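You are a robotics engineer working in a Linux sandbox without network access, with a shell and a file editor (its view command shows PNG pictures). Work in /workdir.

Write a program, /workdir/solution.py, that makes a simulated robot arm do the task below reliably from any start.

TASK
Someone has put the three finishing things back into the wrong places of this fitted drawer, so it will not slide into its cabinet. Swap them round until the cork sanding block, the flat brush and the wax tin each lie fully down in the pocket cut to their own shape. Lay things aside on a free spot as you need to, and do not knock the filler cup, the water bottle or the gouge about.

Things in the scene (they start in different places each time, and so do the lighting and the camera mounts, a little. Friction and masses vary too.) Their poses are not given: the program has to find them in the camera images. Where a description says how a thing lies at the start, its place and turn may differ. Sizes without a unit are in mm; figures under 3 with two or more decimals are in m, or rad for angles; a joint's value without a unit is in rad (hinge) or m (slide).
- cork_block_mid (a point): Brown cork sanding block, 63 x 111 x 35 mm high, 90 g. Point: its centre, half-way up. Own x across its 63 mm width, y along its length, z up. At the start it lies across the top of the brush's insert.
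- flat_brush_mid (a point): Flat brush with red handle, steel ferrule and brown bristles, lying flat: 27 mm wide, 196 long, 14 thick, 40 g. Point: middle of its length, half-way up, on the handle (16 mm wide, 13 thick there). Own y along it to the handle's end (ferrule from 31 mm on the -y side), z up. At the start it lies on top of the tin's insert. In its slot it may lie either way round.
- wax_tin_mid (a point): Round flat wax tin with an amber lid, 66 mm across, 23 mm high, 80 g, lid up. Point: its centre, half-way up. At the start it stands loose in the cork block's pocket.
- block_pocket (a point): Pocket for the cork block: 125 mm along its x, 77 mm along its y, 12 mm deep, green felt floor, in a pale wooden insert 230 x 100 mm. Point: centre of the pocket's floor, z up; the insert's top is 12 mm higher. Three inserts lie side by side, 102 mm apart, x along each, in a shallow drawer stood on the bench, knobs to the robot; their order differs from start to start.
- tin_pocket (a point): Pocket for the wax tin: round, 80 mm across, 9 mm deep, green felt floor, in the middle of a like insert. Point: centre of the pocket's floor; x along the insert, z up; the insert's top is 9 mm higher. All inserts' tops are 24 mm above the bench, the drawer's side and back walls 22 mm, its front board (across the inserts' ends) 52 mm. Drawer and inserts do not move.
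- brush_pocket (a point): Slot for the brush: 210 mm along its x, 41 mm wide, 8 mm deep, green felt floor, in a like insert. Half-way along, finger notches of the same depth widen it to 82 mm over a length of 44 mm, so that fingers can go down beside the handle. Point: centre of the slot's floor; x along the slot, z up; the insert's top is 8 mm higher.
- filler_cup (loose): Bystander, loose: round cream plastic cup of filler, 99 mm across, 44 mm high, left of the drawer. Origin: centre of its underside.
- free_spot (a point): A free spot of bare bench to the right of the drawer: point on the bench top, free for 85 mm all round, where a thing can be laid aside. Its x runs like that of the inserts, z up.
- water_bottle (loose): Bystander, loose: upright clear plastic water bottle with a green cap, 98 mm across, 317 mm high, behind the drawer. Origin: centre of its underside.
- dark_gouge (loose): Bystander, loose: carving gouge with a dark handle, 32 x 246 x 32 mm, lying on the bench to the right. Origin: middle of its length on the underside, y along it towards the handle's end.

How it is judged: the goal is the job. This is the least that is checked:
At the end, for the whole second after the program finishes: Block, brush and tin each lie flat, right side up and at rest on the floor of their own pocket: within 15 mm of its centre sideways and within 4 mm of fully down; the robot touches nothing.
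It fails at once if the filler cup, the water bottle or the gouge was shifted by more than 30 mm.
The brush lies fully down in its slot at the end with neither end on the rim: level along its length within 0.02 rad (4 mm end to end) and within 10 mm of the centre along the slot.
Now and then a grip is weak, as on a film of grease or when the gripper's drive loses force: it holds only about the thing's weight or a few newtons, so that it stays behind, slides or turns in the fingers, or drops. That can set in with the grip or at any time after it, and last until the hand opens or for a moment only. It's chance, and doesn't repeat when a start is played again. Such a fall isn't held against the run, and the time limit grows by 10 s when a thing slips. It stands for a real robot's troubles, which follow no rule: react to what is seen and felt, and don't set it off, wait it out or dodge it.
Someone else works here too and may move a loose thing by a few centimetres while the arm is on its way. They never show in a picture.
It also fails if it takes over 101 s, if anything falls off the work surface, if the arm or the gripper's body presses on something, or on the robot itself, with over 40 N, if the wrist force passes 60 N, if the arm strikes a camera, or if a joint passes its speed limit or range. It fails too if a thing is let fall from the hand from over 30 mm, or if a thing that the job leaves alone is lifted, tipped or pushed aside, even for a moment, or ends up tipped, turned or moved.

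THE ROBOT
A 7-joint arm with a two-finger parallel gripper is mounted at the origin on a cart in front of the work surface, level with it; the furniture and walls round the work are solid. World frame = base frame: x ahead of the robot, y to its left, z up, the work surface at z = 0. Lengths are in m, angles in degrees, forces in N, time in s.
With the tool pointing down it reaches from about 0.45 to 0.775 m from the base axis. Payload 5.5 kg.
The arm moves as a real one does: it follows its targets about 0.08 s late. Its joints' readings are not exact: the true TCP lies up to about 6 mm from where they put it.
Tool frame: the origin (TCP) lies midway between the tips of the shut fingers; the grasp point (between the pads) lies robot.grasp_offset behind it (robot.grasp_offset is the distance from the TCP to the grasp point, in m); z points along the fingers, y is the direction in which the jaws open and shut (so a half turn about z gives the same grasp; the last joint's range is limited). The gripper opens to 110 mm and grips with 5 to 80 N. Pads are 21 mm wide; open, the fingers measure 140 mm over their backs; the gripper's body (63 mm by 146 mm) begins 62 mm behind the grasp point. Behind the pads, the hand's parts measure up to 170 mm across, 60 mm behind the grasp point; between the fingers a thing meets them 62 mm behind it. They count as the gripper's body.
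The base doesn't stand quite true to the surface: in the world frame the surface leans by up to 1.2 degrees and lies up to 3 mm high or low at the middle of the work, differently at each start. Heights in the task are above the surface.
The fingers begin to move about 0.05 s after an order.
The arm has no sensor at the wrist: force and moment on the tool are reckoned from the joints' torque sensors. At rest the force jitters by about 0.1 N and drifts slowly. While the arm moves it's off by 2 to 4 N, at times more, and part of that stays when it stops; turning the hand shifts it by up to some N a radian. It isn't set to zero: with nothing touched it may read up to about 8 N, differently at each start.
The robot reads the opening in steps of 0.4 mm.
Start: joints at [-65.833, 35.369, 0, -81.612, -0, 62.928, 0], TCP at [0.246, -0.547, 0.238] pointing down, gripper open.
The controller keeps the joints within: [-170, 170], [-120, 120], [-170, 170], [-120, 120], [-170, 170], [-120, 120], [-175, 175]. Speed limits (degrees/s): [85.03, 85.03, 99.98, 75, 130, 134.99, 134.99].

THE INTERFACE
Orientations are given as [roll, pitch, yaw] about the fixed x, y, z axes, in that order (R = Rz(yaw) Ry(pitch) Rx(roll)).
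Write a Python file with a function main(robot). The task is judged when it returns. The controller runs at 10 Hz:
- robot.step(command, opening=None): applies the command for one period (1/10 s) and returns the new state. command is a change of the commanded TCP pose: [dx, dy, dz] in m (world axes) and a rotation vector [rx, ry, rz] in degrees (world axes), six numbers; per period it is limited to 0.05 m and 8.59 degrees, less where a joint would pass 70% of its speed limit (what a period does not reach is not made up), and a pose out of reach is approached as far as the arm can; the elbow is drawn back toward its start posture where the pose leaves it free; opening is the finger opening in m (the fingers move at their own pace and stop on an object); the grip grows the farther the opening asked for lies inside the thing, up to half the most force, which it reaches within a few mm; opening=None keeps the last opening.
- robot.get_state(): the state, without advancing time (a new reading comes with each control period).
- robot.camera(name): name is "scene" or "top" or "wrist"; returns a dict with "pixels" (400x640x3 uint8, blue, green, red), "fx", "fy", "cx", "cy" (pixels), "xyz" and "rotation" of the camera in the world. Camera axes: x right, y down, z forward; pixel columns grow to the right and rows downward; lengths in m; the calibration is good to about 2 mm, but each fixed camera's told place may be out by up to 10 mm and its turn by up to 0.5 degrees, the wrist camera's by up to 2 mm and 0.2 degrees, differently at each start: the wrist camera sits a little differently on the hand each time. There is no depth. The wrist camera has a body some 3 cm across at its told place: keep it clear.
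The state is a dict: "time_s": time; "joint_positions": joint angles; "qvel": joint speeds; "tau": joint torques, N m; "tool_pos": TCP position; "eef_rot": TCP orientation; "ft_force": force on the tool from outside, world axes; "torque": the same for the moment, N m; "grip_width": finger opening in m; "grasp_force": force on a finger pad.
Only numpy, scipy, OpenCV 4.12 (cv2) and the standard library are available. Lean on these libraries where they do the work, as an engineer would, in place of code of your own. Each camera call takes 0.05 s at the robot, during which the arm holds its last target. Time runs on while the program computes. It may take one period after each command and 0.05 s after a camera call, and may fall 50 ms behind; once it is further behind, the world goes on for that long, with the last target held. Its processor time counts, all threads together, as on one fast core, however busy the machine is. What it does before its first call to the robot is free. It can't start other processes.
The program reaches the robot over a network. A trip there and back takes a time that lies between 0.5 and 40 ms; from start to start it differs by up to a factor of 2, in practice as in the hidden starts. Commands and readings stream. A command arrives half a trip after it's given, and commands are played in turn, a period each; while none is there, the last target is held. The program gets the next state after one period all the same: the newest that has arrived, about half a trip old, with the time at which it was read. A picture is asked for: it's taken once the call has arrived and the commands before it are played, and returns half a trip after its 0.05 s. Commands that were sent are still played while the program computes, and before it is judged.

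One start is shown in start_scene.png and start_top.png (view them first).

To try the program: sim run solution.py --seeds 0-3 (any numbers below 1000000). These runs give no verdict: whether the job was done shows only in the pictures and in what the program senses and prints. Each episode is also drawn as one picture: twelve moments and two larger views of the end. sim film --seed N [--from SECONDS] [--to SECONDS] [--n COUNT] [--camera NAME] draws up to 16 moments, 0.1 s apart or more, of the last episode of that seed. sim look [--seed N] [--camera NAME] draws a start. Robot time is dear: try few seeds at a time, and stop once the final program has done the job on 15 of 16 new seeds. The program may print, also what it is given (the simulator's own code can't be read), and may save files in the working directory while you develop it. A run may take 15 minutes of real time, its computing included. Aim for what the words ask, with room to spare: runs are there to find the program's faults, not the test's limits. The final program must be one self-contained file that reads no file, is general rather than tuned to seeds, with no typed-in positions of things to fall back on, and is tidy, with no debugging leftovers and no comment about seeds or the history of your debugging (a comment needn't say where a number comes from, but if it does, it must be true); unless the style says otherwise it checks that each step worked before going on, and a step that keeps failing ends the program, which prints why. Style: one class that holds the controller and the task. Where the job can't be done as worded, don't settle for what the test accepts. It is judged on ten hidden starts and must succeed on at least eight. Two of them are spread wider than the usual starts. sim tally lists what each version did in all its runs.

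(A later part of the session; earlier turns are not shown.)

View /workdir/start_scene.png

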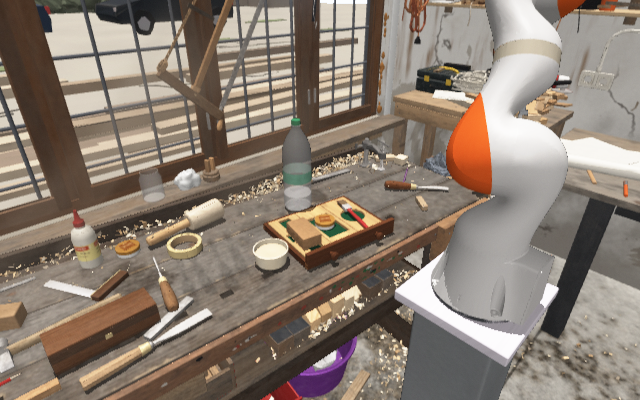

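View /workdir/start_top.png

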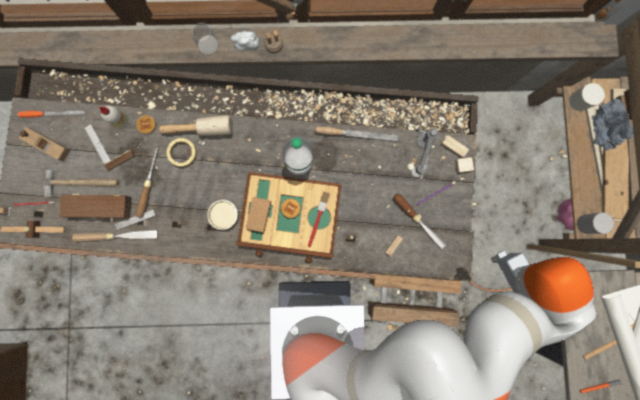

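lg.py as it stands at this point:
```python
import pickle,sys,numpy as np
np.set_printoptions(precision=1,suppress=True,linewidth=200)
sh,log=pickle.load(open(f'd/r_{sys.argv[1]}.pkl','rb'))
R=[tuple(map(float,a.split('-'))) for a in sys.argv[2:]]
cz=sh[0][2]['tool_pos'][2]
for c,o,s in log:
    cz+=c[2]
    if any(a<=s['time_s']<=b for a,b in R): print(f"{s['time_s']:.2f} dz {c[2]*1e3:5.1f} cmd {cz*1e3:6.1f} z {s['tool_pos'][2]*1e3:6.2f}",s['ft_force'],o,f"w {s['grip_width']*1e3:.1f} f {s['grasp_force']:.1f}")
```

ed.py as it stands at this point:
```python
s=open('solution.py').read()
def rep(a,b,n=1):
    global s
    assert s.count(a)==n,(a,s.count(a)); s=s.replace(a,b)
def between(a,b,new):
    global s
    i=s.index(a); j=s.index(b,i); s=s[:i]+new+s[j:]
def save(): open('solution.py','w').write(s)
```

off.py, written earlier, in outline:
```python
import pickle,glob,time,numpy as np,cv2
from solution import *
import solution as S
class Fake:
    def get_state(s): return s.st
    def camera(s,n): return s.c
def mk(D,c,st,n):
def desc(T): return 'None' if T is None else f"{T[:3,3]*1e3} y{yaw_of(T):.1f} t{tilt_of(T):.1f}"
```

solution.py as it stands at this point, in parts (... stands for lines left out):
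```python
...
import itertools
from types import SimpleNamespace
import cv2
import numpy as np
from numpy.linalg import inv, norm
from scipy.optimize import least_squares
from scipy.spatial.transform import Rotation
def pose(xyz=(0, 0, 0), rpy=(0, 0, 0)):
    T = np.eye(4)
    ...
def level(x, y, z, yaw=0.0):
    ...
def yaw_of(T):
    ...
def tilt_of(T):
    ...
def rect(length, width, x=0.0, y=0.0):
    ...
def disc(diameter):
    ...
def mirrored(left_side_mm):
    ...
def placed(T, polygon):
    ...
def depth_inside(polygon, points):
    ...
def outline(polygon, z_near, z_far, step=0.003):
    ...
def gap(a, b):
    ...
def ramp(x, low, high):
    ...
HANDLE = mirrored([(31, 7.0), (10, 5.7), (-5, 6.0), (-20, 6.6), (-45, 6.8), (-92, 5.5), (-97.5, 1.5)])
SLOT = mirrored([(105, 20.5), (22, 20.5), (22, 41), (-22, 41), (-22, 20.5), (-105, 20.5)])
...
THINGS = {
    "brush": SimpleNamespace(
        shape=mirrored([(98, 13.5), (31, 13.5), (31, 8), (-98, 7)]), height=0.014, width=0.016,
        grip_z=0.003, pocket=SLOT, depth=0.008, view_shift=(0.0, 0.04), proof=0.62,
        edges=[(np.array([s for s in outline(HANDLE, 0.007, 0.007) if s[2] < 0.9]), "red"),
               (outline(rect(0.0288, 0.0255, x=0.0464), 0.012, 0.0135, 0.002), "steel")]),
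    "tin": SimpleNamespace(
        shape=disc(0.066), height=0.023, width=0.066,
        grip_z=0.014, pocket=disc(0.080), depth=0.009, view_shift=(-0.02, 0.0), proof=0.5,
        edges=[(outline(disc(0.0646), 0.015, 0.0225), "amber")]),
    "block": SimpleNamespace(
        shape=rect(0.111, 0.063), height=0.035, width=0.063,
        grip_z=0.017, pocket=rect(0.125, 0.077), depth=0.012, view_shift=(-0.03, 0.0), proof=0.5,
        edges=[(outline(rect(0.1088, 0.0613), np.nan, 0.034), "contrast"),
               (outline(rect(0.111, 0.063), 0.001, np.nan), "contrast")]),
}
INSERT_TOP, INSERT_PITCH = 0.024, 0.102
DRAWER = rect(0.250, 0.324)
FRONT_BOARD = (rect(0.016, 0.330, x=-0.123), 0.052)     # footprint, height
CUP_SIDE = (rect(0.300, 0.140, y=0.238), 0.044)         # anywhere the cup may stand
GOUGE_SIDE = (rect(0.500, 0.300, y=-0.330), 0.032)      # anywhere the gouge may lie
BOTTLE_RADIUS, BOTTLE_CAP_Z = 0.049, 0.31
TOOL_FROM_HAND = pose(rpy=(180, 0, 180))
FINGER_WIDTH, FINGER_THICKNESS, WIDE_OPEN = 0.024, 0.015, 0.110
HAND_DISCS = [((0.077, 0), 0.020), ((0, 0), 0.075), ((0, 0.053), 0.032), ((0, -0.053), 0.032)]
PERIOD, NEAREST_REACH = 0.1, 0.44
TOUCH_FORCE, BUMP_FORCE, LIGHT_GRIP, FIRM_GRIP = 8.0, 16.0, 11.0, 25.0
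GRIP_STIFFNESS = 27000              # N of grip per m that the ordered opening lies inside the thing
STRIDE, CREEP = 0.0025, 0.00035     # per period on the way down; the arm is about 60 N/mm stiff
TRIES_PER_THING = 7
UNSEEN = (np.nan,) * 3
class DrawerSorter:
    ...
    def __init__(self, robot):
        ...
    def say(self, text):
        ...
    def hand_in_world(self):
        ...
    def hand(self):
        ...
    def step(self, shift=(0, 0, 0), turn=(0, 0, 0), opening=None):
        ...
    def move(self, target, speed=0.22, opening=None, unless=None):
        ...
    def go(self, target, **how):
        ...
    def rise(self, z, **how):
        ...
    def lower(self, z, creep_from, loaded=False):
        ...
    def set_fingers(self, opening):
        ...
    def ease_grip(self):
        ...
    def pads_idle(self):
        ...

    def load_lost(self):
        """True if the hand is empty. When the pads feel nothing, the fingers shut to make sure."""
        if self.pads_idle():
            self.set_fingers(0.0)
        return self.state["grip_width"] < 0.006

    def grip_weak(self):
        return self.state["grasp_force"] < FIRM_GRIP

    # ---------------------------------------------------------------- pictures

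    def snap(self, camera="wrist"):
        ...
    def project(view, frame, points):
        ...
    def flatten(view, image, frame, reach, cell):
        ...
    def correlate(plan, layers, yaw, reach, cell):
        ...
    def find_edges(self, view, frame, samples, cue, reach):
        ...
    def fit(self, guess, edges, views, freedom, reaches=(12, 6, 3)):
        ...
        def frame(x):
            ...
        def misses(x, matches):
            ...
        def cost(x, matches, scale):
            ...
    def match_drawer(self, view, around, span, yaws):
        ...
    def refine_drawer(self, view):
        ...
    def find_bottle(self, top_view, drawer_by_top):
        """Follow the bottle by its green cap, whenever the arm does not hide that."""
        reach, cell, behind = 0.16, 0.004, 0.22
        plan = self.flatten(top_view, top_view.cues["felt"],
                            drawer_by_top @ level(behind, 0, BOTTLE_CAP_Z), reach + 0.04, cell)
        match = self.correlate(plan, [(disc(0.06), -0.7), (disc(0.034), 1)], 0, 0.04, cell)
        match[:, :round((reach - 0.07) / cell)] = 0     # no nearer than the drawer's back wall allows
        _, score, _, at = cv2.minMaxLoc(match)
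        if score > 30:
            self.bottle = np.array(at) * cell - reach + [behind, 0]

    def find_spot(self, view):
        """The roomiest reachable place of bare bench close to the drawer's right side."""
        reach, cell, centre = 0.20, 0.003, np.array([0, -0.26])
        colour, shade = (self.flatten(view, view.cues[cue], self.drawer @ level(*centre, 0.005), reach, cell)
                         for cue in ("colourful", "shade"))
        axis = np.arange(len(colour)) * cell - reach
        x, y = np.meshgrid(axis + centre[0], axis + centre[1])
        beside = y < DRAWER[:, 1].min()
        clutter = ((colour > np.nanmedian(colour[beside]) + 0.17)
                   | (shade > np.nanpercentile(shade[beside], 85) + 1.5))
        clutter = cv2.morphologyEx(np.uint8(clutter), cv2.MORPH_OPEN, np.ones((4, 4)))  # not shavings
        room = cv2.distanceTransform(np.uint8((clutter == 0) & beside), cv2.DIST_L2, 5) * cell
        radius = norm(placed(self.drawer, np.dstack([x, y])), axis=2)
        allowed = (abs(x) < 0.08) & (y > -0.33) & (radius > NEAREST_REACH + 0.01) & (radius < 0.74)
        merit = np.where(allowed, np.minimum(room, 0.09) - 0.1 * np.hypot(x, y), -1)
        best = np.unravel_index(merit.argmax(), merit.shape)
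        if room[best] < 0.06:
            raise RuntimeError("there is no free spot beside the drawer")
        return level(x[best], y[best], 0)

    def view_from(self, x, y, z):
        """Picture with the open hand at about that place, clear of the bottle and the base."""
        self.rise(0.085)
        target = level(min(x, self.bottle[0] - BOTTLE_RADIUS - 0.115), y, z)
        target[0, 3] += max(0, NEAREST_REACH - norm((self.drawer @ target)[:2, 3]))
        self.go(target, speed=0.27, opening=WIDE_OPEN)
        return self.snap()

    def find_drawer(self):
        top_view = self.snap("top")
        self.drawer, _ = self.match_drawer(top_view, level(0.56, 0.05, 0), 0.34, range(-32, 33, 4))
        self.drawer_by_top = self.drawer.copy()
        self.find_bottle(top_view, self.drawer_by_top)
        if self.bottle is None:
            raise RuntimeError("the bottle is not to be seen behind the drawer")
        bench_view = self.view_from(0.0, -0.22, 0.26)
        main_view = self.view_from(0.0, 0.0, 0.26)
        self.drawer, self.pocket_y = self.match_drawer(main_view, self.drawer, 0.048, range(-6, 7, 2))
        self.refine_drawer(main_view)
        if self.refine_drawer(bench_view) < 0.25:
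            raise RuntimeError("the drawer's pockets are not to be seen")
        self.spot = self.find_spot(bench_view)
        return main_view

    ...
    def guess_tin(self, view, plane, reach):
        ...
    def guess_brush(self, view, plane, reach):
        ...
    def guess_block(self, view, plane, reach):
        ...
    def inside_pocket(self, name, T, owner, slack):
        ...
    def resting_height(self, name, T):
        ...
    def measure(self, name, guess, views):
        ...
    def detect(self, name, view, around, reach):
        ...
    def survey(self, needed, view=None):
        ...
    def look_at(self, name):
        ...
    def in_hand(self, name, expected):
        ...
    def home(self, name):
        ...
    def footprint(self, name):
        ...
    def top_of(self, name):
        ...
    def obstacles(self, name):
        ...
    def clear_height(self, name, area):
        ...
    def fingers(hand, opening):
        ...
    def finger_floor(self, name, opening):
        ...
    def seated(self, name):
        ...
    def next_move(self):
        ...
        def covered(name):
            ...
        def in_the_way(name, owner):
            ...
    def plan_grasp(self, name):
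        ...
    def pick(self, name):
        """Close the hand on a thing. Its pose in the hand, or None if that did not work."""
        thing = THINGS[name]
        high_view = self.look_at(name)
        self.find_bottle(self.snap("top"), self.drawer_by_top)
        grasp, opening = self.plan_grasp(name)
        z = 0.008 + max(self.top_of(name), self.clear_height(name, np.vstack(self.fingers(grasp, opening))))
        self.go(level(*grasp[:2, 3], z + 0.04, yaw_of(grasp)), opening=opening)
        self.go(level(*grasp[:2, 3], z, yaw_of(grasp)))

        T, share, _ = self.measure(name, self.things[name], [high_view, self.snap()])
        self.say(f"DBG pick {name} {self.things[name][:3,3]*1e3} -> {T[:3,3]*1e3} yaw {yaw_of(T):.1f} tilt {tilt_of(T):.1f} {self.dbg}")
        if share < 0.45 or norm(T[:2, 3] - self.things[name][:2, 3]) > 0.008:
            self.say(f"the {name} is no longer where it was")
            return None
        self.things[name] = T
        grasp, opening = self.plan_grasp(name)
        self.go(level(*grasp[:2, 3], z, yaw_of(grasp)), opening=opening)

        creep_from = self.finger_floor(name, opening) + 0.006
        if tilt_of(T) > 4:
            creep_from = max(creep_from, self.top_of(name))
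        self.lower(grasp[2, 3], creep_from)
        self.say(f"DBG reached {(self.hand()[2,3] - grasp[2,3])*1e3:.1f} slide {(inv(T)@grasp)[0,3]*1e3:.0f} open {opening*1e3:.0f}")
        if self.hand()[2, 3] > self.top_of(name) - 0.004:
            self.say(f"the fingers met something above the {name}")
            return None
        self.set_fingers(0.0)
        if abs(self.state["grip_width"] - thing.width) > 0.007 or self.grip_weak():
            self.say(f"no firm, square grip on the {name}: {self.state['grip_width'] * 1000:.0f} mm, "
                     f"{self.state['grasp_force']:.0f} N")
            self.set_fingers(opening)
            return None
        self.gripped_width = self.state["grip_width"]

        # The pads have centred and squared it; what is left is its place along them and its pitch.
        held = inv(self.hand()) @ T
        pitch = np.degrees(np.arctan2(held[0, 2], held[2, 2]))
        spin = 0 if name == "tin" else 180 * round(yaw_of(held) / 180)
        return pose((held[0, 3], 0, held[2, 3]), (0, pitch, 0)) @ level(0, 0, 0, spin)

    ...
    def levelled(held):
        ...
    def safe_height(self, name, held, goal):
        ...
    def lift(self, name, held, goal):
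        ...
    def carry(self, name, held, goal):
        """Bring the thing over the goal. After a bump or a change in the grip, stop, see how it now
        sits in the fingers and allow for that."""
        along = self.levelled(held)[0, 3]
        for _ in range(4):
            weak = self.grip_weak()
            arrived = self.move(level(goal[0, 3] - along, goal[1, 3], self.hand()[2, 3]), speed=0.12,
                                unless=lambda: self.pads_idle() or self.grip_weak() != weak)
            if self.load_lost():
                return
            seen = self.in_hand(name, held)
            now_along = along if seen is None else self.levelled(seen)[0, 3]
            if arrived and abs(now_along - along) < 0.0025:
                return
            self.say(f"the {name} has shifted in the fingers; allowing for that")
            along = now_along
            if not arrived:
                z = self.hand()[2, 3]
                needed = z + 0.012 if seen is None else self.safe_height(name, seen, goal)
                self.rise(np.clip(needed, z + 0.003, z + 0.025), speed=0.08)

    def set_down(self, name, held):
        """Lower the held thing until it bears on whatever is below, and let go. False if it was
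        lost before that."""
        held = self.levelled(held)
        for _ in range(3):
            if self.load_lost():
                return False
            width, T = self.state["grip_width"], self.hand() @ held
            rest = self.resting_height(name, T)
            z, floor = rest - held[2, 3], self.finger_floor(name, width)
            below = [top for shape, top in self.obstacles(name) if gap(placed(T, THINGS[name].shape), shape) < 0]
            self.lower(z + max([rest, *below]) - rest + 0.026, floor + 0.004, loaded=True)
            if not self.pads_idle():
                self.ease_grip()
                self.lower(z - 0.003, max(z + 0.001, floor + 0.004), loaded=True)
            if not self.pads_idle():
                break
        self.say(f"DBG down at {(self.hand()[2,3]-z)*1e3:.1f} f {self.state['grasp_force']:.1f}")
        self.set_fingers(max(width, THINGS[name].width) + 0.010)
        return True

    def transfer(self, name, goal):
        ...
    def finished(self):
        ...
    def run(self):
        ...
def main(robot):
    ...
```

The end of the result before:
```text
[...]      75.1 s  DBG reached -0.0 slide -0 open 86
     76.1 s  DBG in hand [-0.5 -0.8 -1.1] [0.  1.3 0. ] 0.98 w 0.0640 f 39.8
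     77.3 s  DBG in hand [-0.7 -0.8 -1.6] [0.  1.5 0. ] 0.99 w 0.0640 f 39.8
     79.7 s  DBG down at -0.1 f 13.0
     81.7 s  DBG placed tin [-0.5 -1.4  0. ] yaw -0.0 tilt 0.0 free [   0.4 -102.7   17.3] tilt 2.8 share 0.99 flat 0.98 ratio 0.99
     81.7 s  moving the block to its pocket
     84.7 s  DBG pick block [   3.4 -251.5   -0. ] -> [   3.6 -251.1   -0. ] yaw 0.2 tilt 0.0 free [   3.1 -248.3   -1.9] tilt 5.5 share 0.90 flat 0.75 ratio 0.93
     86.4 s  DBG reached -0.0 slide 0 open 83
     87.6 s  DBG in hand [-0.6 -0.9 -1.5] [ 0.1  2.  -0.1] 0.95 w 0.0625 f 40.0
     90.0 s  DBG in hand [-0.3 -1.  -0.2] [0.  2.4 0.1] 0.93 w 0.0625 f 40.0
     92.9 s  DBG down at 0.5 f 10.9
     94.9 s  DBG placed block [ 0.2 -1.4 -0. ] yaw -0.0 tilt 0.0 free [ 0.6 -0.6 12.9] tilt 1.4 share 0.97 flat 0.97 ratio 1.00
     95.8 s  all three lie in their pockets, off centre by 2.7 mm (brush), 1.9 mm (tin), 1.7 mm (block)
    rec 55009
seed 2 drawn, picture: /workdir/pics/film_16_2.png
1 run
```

```bash
cd /workdir; python3 lg.py 97207 34.6-36.2; python3 - <<'E'
from ed import *
rep('''        self.go(level(*grasp[:2, 3], z, yaw_of(grasp)), opening=opening)

        creep''','''        above = level(*grasp[:2, 3], z, yaw_of(grasp))
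        off = inv(self.hand()) @ above
        if norm(off[:3, 3]) > 0.001 or abs(yaw_of(off)) > 1 or abs(self.state["grip_width"] - opening) > 0.002:
            self.go(above, opening=opening)

        creep''')
rep('''    def grip_weak(self):''','''    def grip_askew(self, name):
        return abs(self.state["grip_width"] - THINGS[name].width) > 0.007

    def grip_weak(self):''')
rep('''abs(self.state["grip_width"] - thing.width) > 0.007 or self.grip_weak()''','self.grip_askew(name) or self.grip_weak()')
rep('''            if self.load_lost():
                return
            seen''','''            if self.load_lost() or self.grip_askew(name):
                return
            seen''')
rep('''            rest = self.resting_height(name, T)
            z, floor''','''            if self.grip_askew(name):   # caught by a corner as it fell: it is down or very nearly so
                self.lower(self.hand()[2, 3] - 0.012, np.inf, loaded=True)
                break
            rest = self.resting_height(name, T)
            z, floor''')
rep('''        self.say(f"DBG down at {(self.hand()[2,3]-z)*1e3:.1f} f {self.state['grasp_force']:.1f}")
''','')
rep('''                self.lower(z - 0.003, max(z + 0.001, floor + 0.004), loaded=True)
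''','''                self.lower(z - 0.003, max(z + 0.001, floor + 0.004), loaded=True)
                self.say(f"DBG down at {(self.hand()[2,3]-z)*1e3:.1f} f {self.state['grasp_force']:.1f}")
''')
between("    def find_spot","    def view_from",'''    def find_spot(self, wrist_view, top_view):
        """A roomy, reachable place of bare bench close to the drawer's right side. Whatever is more
        colourful or much brighter than the bench counts as lying on it."""
        reach, cell, centre = 0.24, 0.003, (0, -0.26)
        axis = np.arange(round(2 * reach / cell) + 1) * cell - reach
        x, y = np.meshgrid(axis + centre[0], axis + centre[1])
        beside = y < DRAWER[:, 1].min()
        clutter = np.zeros(x.shape, np.uint8)
        for view, drawer in ((top_view, self.drawer_by_top), (wrist_view, self.drawer)):
            colour, shade = (self.flatten(view, view.cues[cue], drawer @ level(*centre, 0.005), reach, cell)
                             for cue in ("colourful", "shade"))
            bright = max(np.nanpercentile(shade[beside], 85) + 1.5, np.nanpercentile(shade[~beside], 85) - 1)
            seen = np.isfinite(colour)
            clutter[seen] = ((colour > np.nanmedian(colour[beside]) + 0.17) | (shade > bright))[seen]
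        clutter = cv2.morphologyEx(clutter, cv2.MORPH_OPEN, np.ones((4, 4)))    # shavings do not count
        room = cv2.distanceTransform(np.uint8((clutter == 0) & beside), cv2.DIST_L2, 5) * cell
        radius = norm(placed(self.drawer, np.dstack([x, y])), axis=2)
        room *= (abs(x) < 0.14) & (y > -0.36) & (radius > NEAREST_REACH + 0.01) & (radius < 0.74)
        best = np.unravel_index((np.minimum(room, 0.085) - 0.1 * np.hypot(x, y)).argmax(), room.shape)
        if room[best] < 0.055:
            raise RuntimeError("there is no free spot beside the drawer")
        self.say(f"DBG room {room[best]*1e3:.0f}")
        return level(x[best], y[best], 0)

''')
rep("self.find_spot(bench_view)","self.find_spot(bench_view, top_view)")
rep("        if score > 30:\n","        self.dbg = score\n        if score > 30:\n")
save()
E
cat > tt.py <<'E'
from off import *
s0,o=pickle.load(open('d/p0.pkl','rb'));R=Fake();R.st=s0;D=DrawerSorter(R);ims=[]
for i in range(36):
    c=dict(o['top']);c['pixels']=cv2.imread(f'looks/top{i}.png');v=mk(D,c,s0,'top')
    D.drawer,py=D.match_drawer(v,level(.56,.05,0),.34,range(-32,33,4));D.drawer_by_top=D.drawer;D.bottle=None;D.find_bottle(v,D.drawer)
    D.say=lambda t:print(t,end=' ');sp=D.find_spot(v,v)
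    print(i,desc(D.drawer),D.bottle*1e3,round(D.dbg),sp[:2,3]*1e3)
    im=c['pixels'].copy()
    for P,z in [(DRAWER,.02),(placed(sp,disc(.17)),0),(disc(.04)+D.bottle,.31)]+[(THINGS[n].pocket+[0,y],.02) for n,y in py.items()]:
        cv2.polylines(im,[np.int32(D.project(v,D.drawer,np.c_[P,np.full(len(P),z)]))],True,(255,0,0))
    ims.append(im[110:300,170:480])
cv2.imwrite('m.png',np.vstack([np.hstack(ims[k:k+6]) for k in range(0,36,6)]))
for f in sorted(glob.glob('d/r_*')):
    sh,log=pickle.load(open(f,'rb'));D.drawer_by_top=sh[1][3];D.drawer=sh[3][3]
    print(f,desc(D.find_spot(mk(D,sh[1][1],sh[1][2],'wrist'),mk(D,sh[0][1],sh[0][2],'top'))))
    out=[]
    for n,c,st,*_ in sh:
        if n=='top': D.find_bottle(mk(D,c,st,n),D.drawer_by_top);out.append(f"{D.bottle*1e3} {D.dbg:.0f}")
    print('    ',*out)
E
python3 tt.py
```

View /workdir/m.png

```text
34.61 dz  -0.0 cmd   26.9 z  26.94 [-6.4  5.9  0.9] 0.08600000000000001 w 85.8 f 0.0
34.71 dz   0.0 cmd   26.9 z  26.94 [-6.5  5.9  0.9] 0.0 w 77.0 f 0.0
34.81 dz   0.0 cmd   26.9 z  26.93 [-6.5  5.8  0.8] 0.0 w 63.6 f 39.7
34.91 dz   0.0 cmd   26.9 z  26.94 [-6.5  5.8  1. ] 0.0 w 63.6 f 39.7
35.01 dz   2.9 cmd   29.8 z  27.91 [-5.   5.1 -0.9] 0.0 w 63.6 f 39.7
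35.11 dz   7.5 cmd   37.3 z  32.24 [-6.8  5.8 -3.2] 0.0 w 63.6 f 39.7
35.21 dz   9.3 cmd   46.6 z  40.17 [-7.7  5.2 -2.7] 0.0 w 63.6 f 39.7
35.31 dz   7.5 cmd   54.1 z  48.80 [-5.3  6.9 -1.6] 0.0 w 48.8 f 0.5
35.41 dz   0.0 cmd   54.1 z  53.81 [-6.7  5.5 -2.3] 0.0 w 5.9 f 0.0
35.51 dz   0.0 cmd   54.1 z  54.12 [-7.7  6.1 -4.8] 0.0 w 0.7 f 0.0
35.61 dz   0.0 cmd   54.1 z  54.08 [-7.6  5.9 -4.7] 0.0 w 0.4 f 0.0
35.71 dz   0.0 cmd   54.1 z  54.07 [-7.6  5.7 -4.9] 0.0 w 0.4 f 0.0
35.81 dz   0.0 cmd   54.1 z  54.07 [-7.7  5.5 -4.8] 0.0 w 0.4 f 0.0
35.91 dz   0.0 cmd   54.1 z  54.07 [-7.7  5.5 -5. ] 0.0 w 0.4 f 0.0
36.01 dz   0.0 cmd   54.1 z  54.07 [-7.7  5.6 -5.1] 0.0 w 0.4 f 0.0
36.11 dz   0.0 cmd   54.1 z  54.07 [-7.6  5.4 -5.1] 0.0 w 0.4 f 0.0
DBG room 85 0 [488.  18.   0.] y-12.0 t0.0 [192.   0.] 59 [   6. -248.]
DBG room 87 1 [544. 258.   0.] y12.0 t0.0 [184.  20.] 50 [   0. -248.]
DBG room 87 2 [552. 118.   0.] y-8.0 t0.0 [188.   8.] 56 [   0. -248.]
DBG room 87 3 [528. 202.   0.] y4.0 t0.0 [188. -20.] 58 [   0. -248.]
DBG room 85 4 [448. 102.   0.] y-8.0 t0.0 [192. -20.] 58 [  36. -248.]
DBG room 87 5 [476. 102.   0.] y-4.0 t0.0 [192. -24.] 54 [   0. -248.]
DBG room 87 6 [524. 146.   0.] y-4.0 t0.0 [188.  -4.] 60 [   0. -248.]
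DBG room 87 7 [544. 258.   0.] y-4.0 t0.0 [188. -28.] 57 [   0. -248.]
DBG room 87 8 [508. 254.   0.] y8.0 t0.0 [192. -28.] 52 [   0. -248.]
DBG room 87 9 [508. 126.   0.] y-8.0 t0.0 [192.   0.] 57 [   0. -248.]
DBG room 87 10 [496. 210.   0.] y-8.0 t0.0 [188. -24.] 56 [   0. -248.]
DBG room 87 11 [476. 106.   0.] y4.0 t0.0 [196.   8.] 59 [   0. -248.]
DBG room 87 12 [536. 158.   0.] y8.0 t0.0 [188. -28.] 56 [   0. -248.]
DBG room 87 13 [532. 162.   0.] y-4.0 t0.0 [184. -24.] 58 [   0. -248.]
DBG room 87 14 [476.  70.   0.] y4.0 t0.0 [196.   4.] 60 [   0. -248.]
DBG room 87 15 [532. 254.   0.] y-8.0 t0.0 [192. -28.] 55 [   0. -248.]
DBG room 87 16 [536. 138.   0.] y-4.0 t0.0 [192. -20.] 60 [   0. -248.]
DBG room 86 17 [476. 138.   0.] y-4.0 t0.0 [184.  16.] 53 [   0. -248.]
DBG room 86 18 [492.  22.   0.] y-8.0 t0.0 [188. -20.] 58 [  99. -248.]
DBG room 87 19 [524.  74.   0.] y-8.0 t0.0 [192.  20.] 57 [   0. -248.]
DBG room 85 20 [472.  54.   0.] y0.0 t0.0 [184.   8.] 57 [ -27. -248.]
DBG room 87 21 [528. 190.   0.] y-12.0 t0.0 [188.   4.] 57 [   0. -248.]
DBG room 87 22 [444.  94.   0.] y-4.0 t0.0 [192. -24.] 55 [   0. -248.]
DBG room 86 23 [512. 146.   0.] y-12.0 t0.0 [192.  -4.] 54 [   0. -248.]
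DBG room 87 24 [540.  94.   0.] y8.0 t0.0 [184.   8.] 58 [   0. -248.]
DBG room 87 25 [524. 154.   0.] y-4.0 t0.0 [188. -28.] 56 [   0. -248.]
DBG room 87 26 [484. 246.   0.] y-4.0 t0.0 [192.  20.] 57 [   0. -248.]
DBG room 87 27 [572. 174.   0.] y8.0 t0.0 [184.   4.] 56 [   0. -248.]
DBG room 87 28 [496. 178.   0.] y-8.0 t0.0 [192.  -8.] 56 [   0. -248.]
DBG room 85 29 [480.  86.   0.] y-4.0 t0.0 [192.  20.] 56 [ -24. -248.]
DBG room 87 30 [540.  98.   0.] y0.0 t0.0 [188.  -8.] 55 [   0. -248.]
DBG room 87 31 [484.  54.   0.] y0.0 t0.0 [192.  -4.] 58 [   0. -248.]
DBG room 87 32 [504. 182.   0.] y-4.0 t0.0 [192.   4.] 57 [   0. -248.]
DBG room 87 33 [532. 198.   0.] y-4.0 t0.0 [192.  12.] 57 [   0. -248.]
DBG room 87 34 [488. 182.   0.] y-8.0 t0.0 [184. -20.] 56 [   0. -248.]
DBG room 87 35 [528. 190.   0.] y0.0 t0.0 [188. -16.] 56 [   0. -248.]
DBG room 87 d/r_13989.pkl [   0. -248.    0.] y0.0 t0.0
     [188.   4.] 59 [188.   4.] 59 [188.   4.] 59 [188.   4.] 59 [188.   4.] 59
DBG room 87 d/r_33117.pkl [   0. -248.    0.] y0.0 t0.0
     [188.  -8.] 59 [188.  -8.] 59 [188.  -8.] 59 [188.  -8.] 60 [188.  -8.] 60 [188.  -8.] 59
DBG room 85 d/r_4074.pkl [ -39. -248.    0.] y0.0 t0.0
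     [188.  20.] 58 [188.  20.] 58 [188.  20.] 58 [188.  20.] 58 [188.  20.] 58
DBG room 87 d/r_55009.pkl [   0. -248.    0.] y0.0 t0.0
     [192.   0.] 59 [192.   0.] 58 [192.   0.] 58 [192.   0.] 58 [192.   0.] 59 [192.   0.] 58 [192.   0.] 59 [192.   0.] 58
DBG room 86 d/r_55603.pkl [   6. -248.    0.] y0.0 t0.0
     [192.   0.] 59 [192.   0.] 59 [192.   0.] 59 [192.   0.] 59 [192.   0.] 59
DBG room 87 d/r_63571.pkl [   0. -248.    0.] y0.0 t0.0
     [192.  16.] 49 [192.  16.] 49 [192.  16.] 50 [192.  16.] 49 [192.  16.] 50 [192.  16.] 50
DBG room 87 d/r_66270.pkl [   3. -248.    0.] y0.0 t0.0
     [196.  -8.] 58 [196.  -8.] 58 [196.  -8.] 58 [196.  -8.] 58 [196.  -8.] 58
DBG room 87 d/r_97207.pkl [   0. -248.    0.] y0.0 t0.0
     [188.  -4.] 54 [188.  -4.] 54 [188.  -4.] 54 [192.  -4.] 54 [188.  -4.] 54 [188.  -4.] 54 [188.  -4.] 54
```

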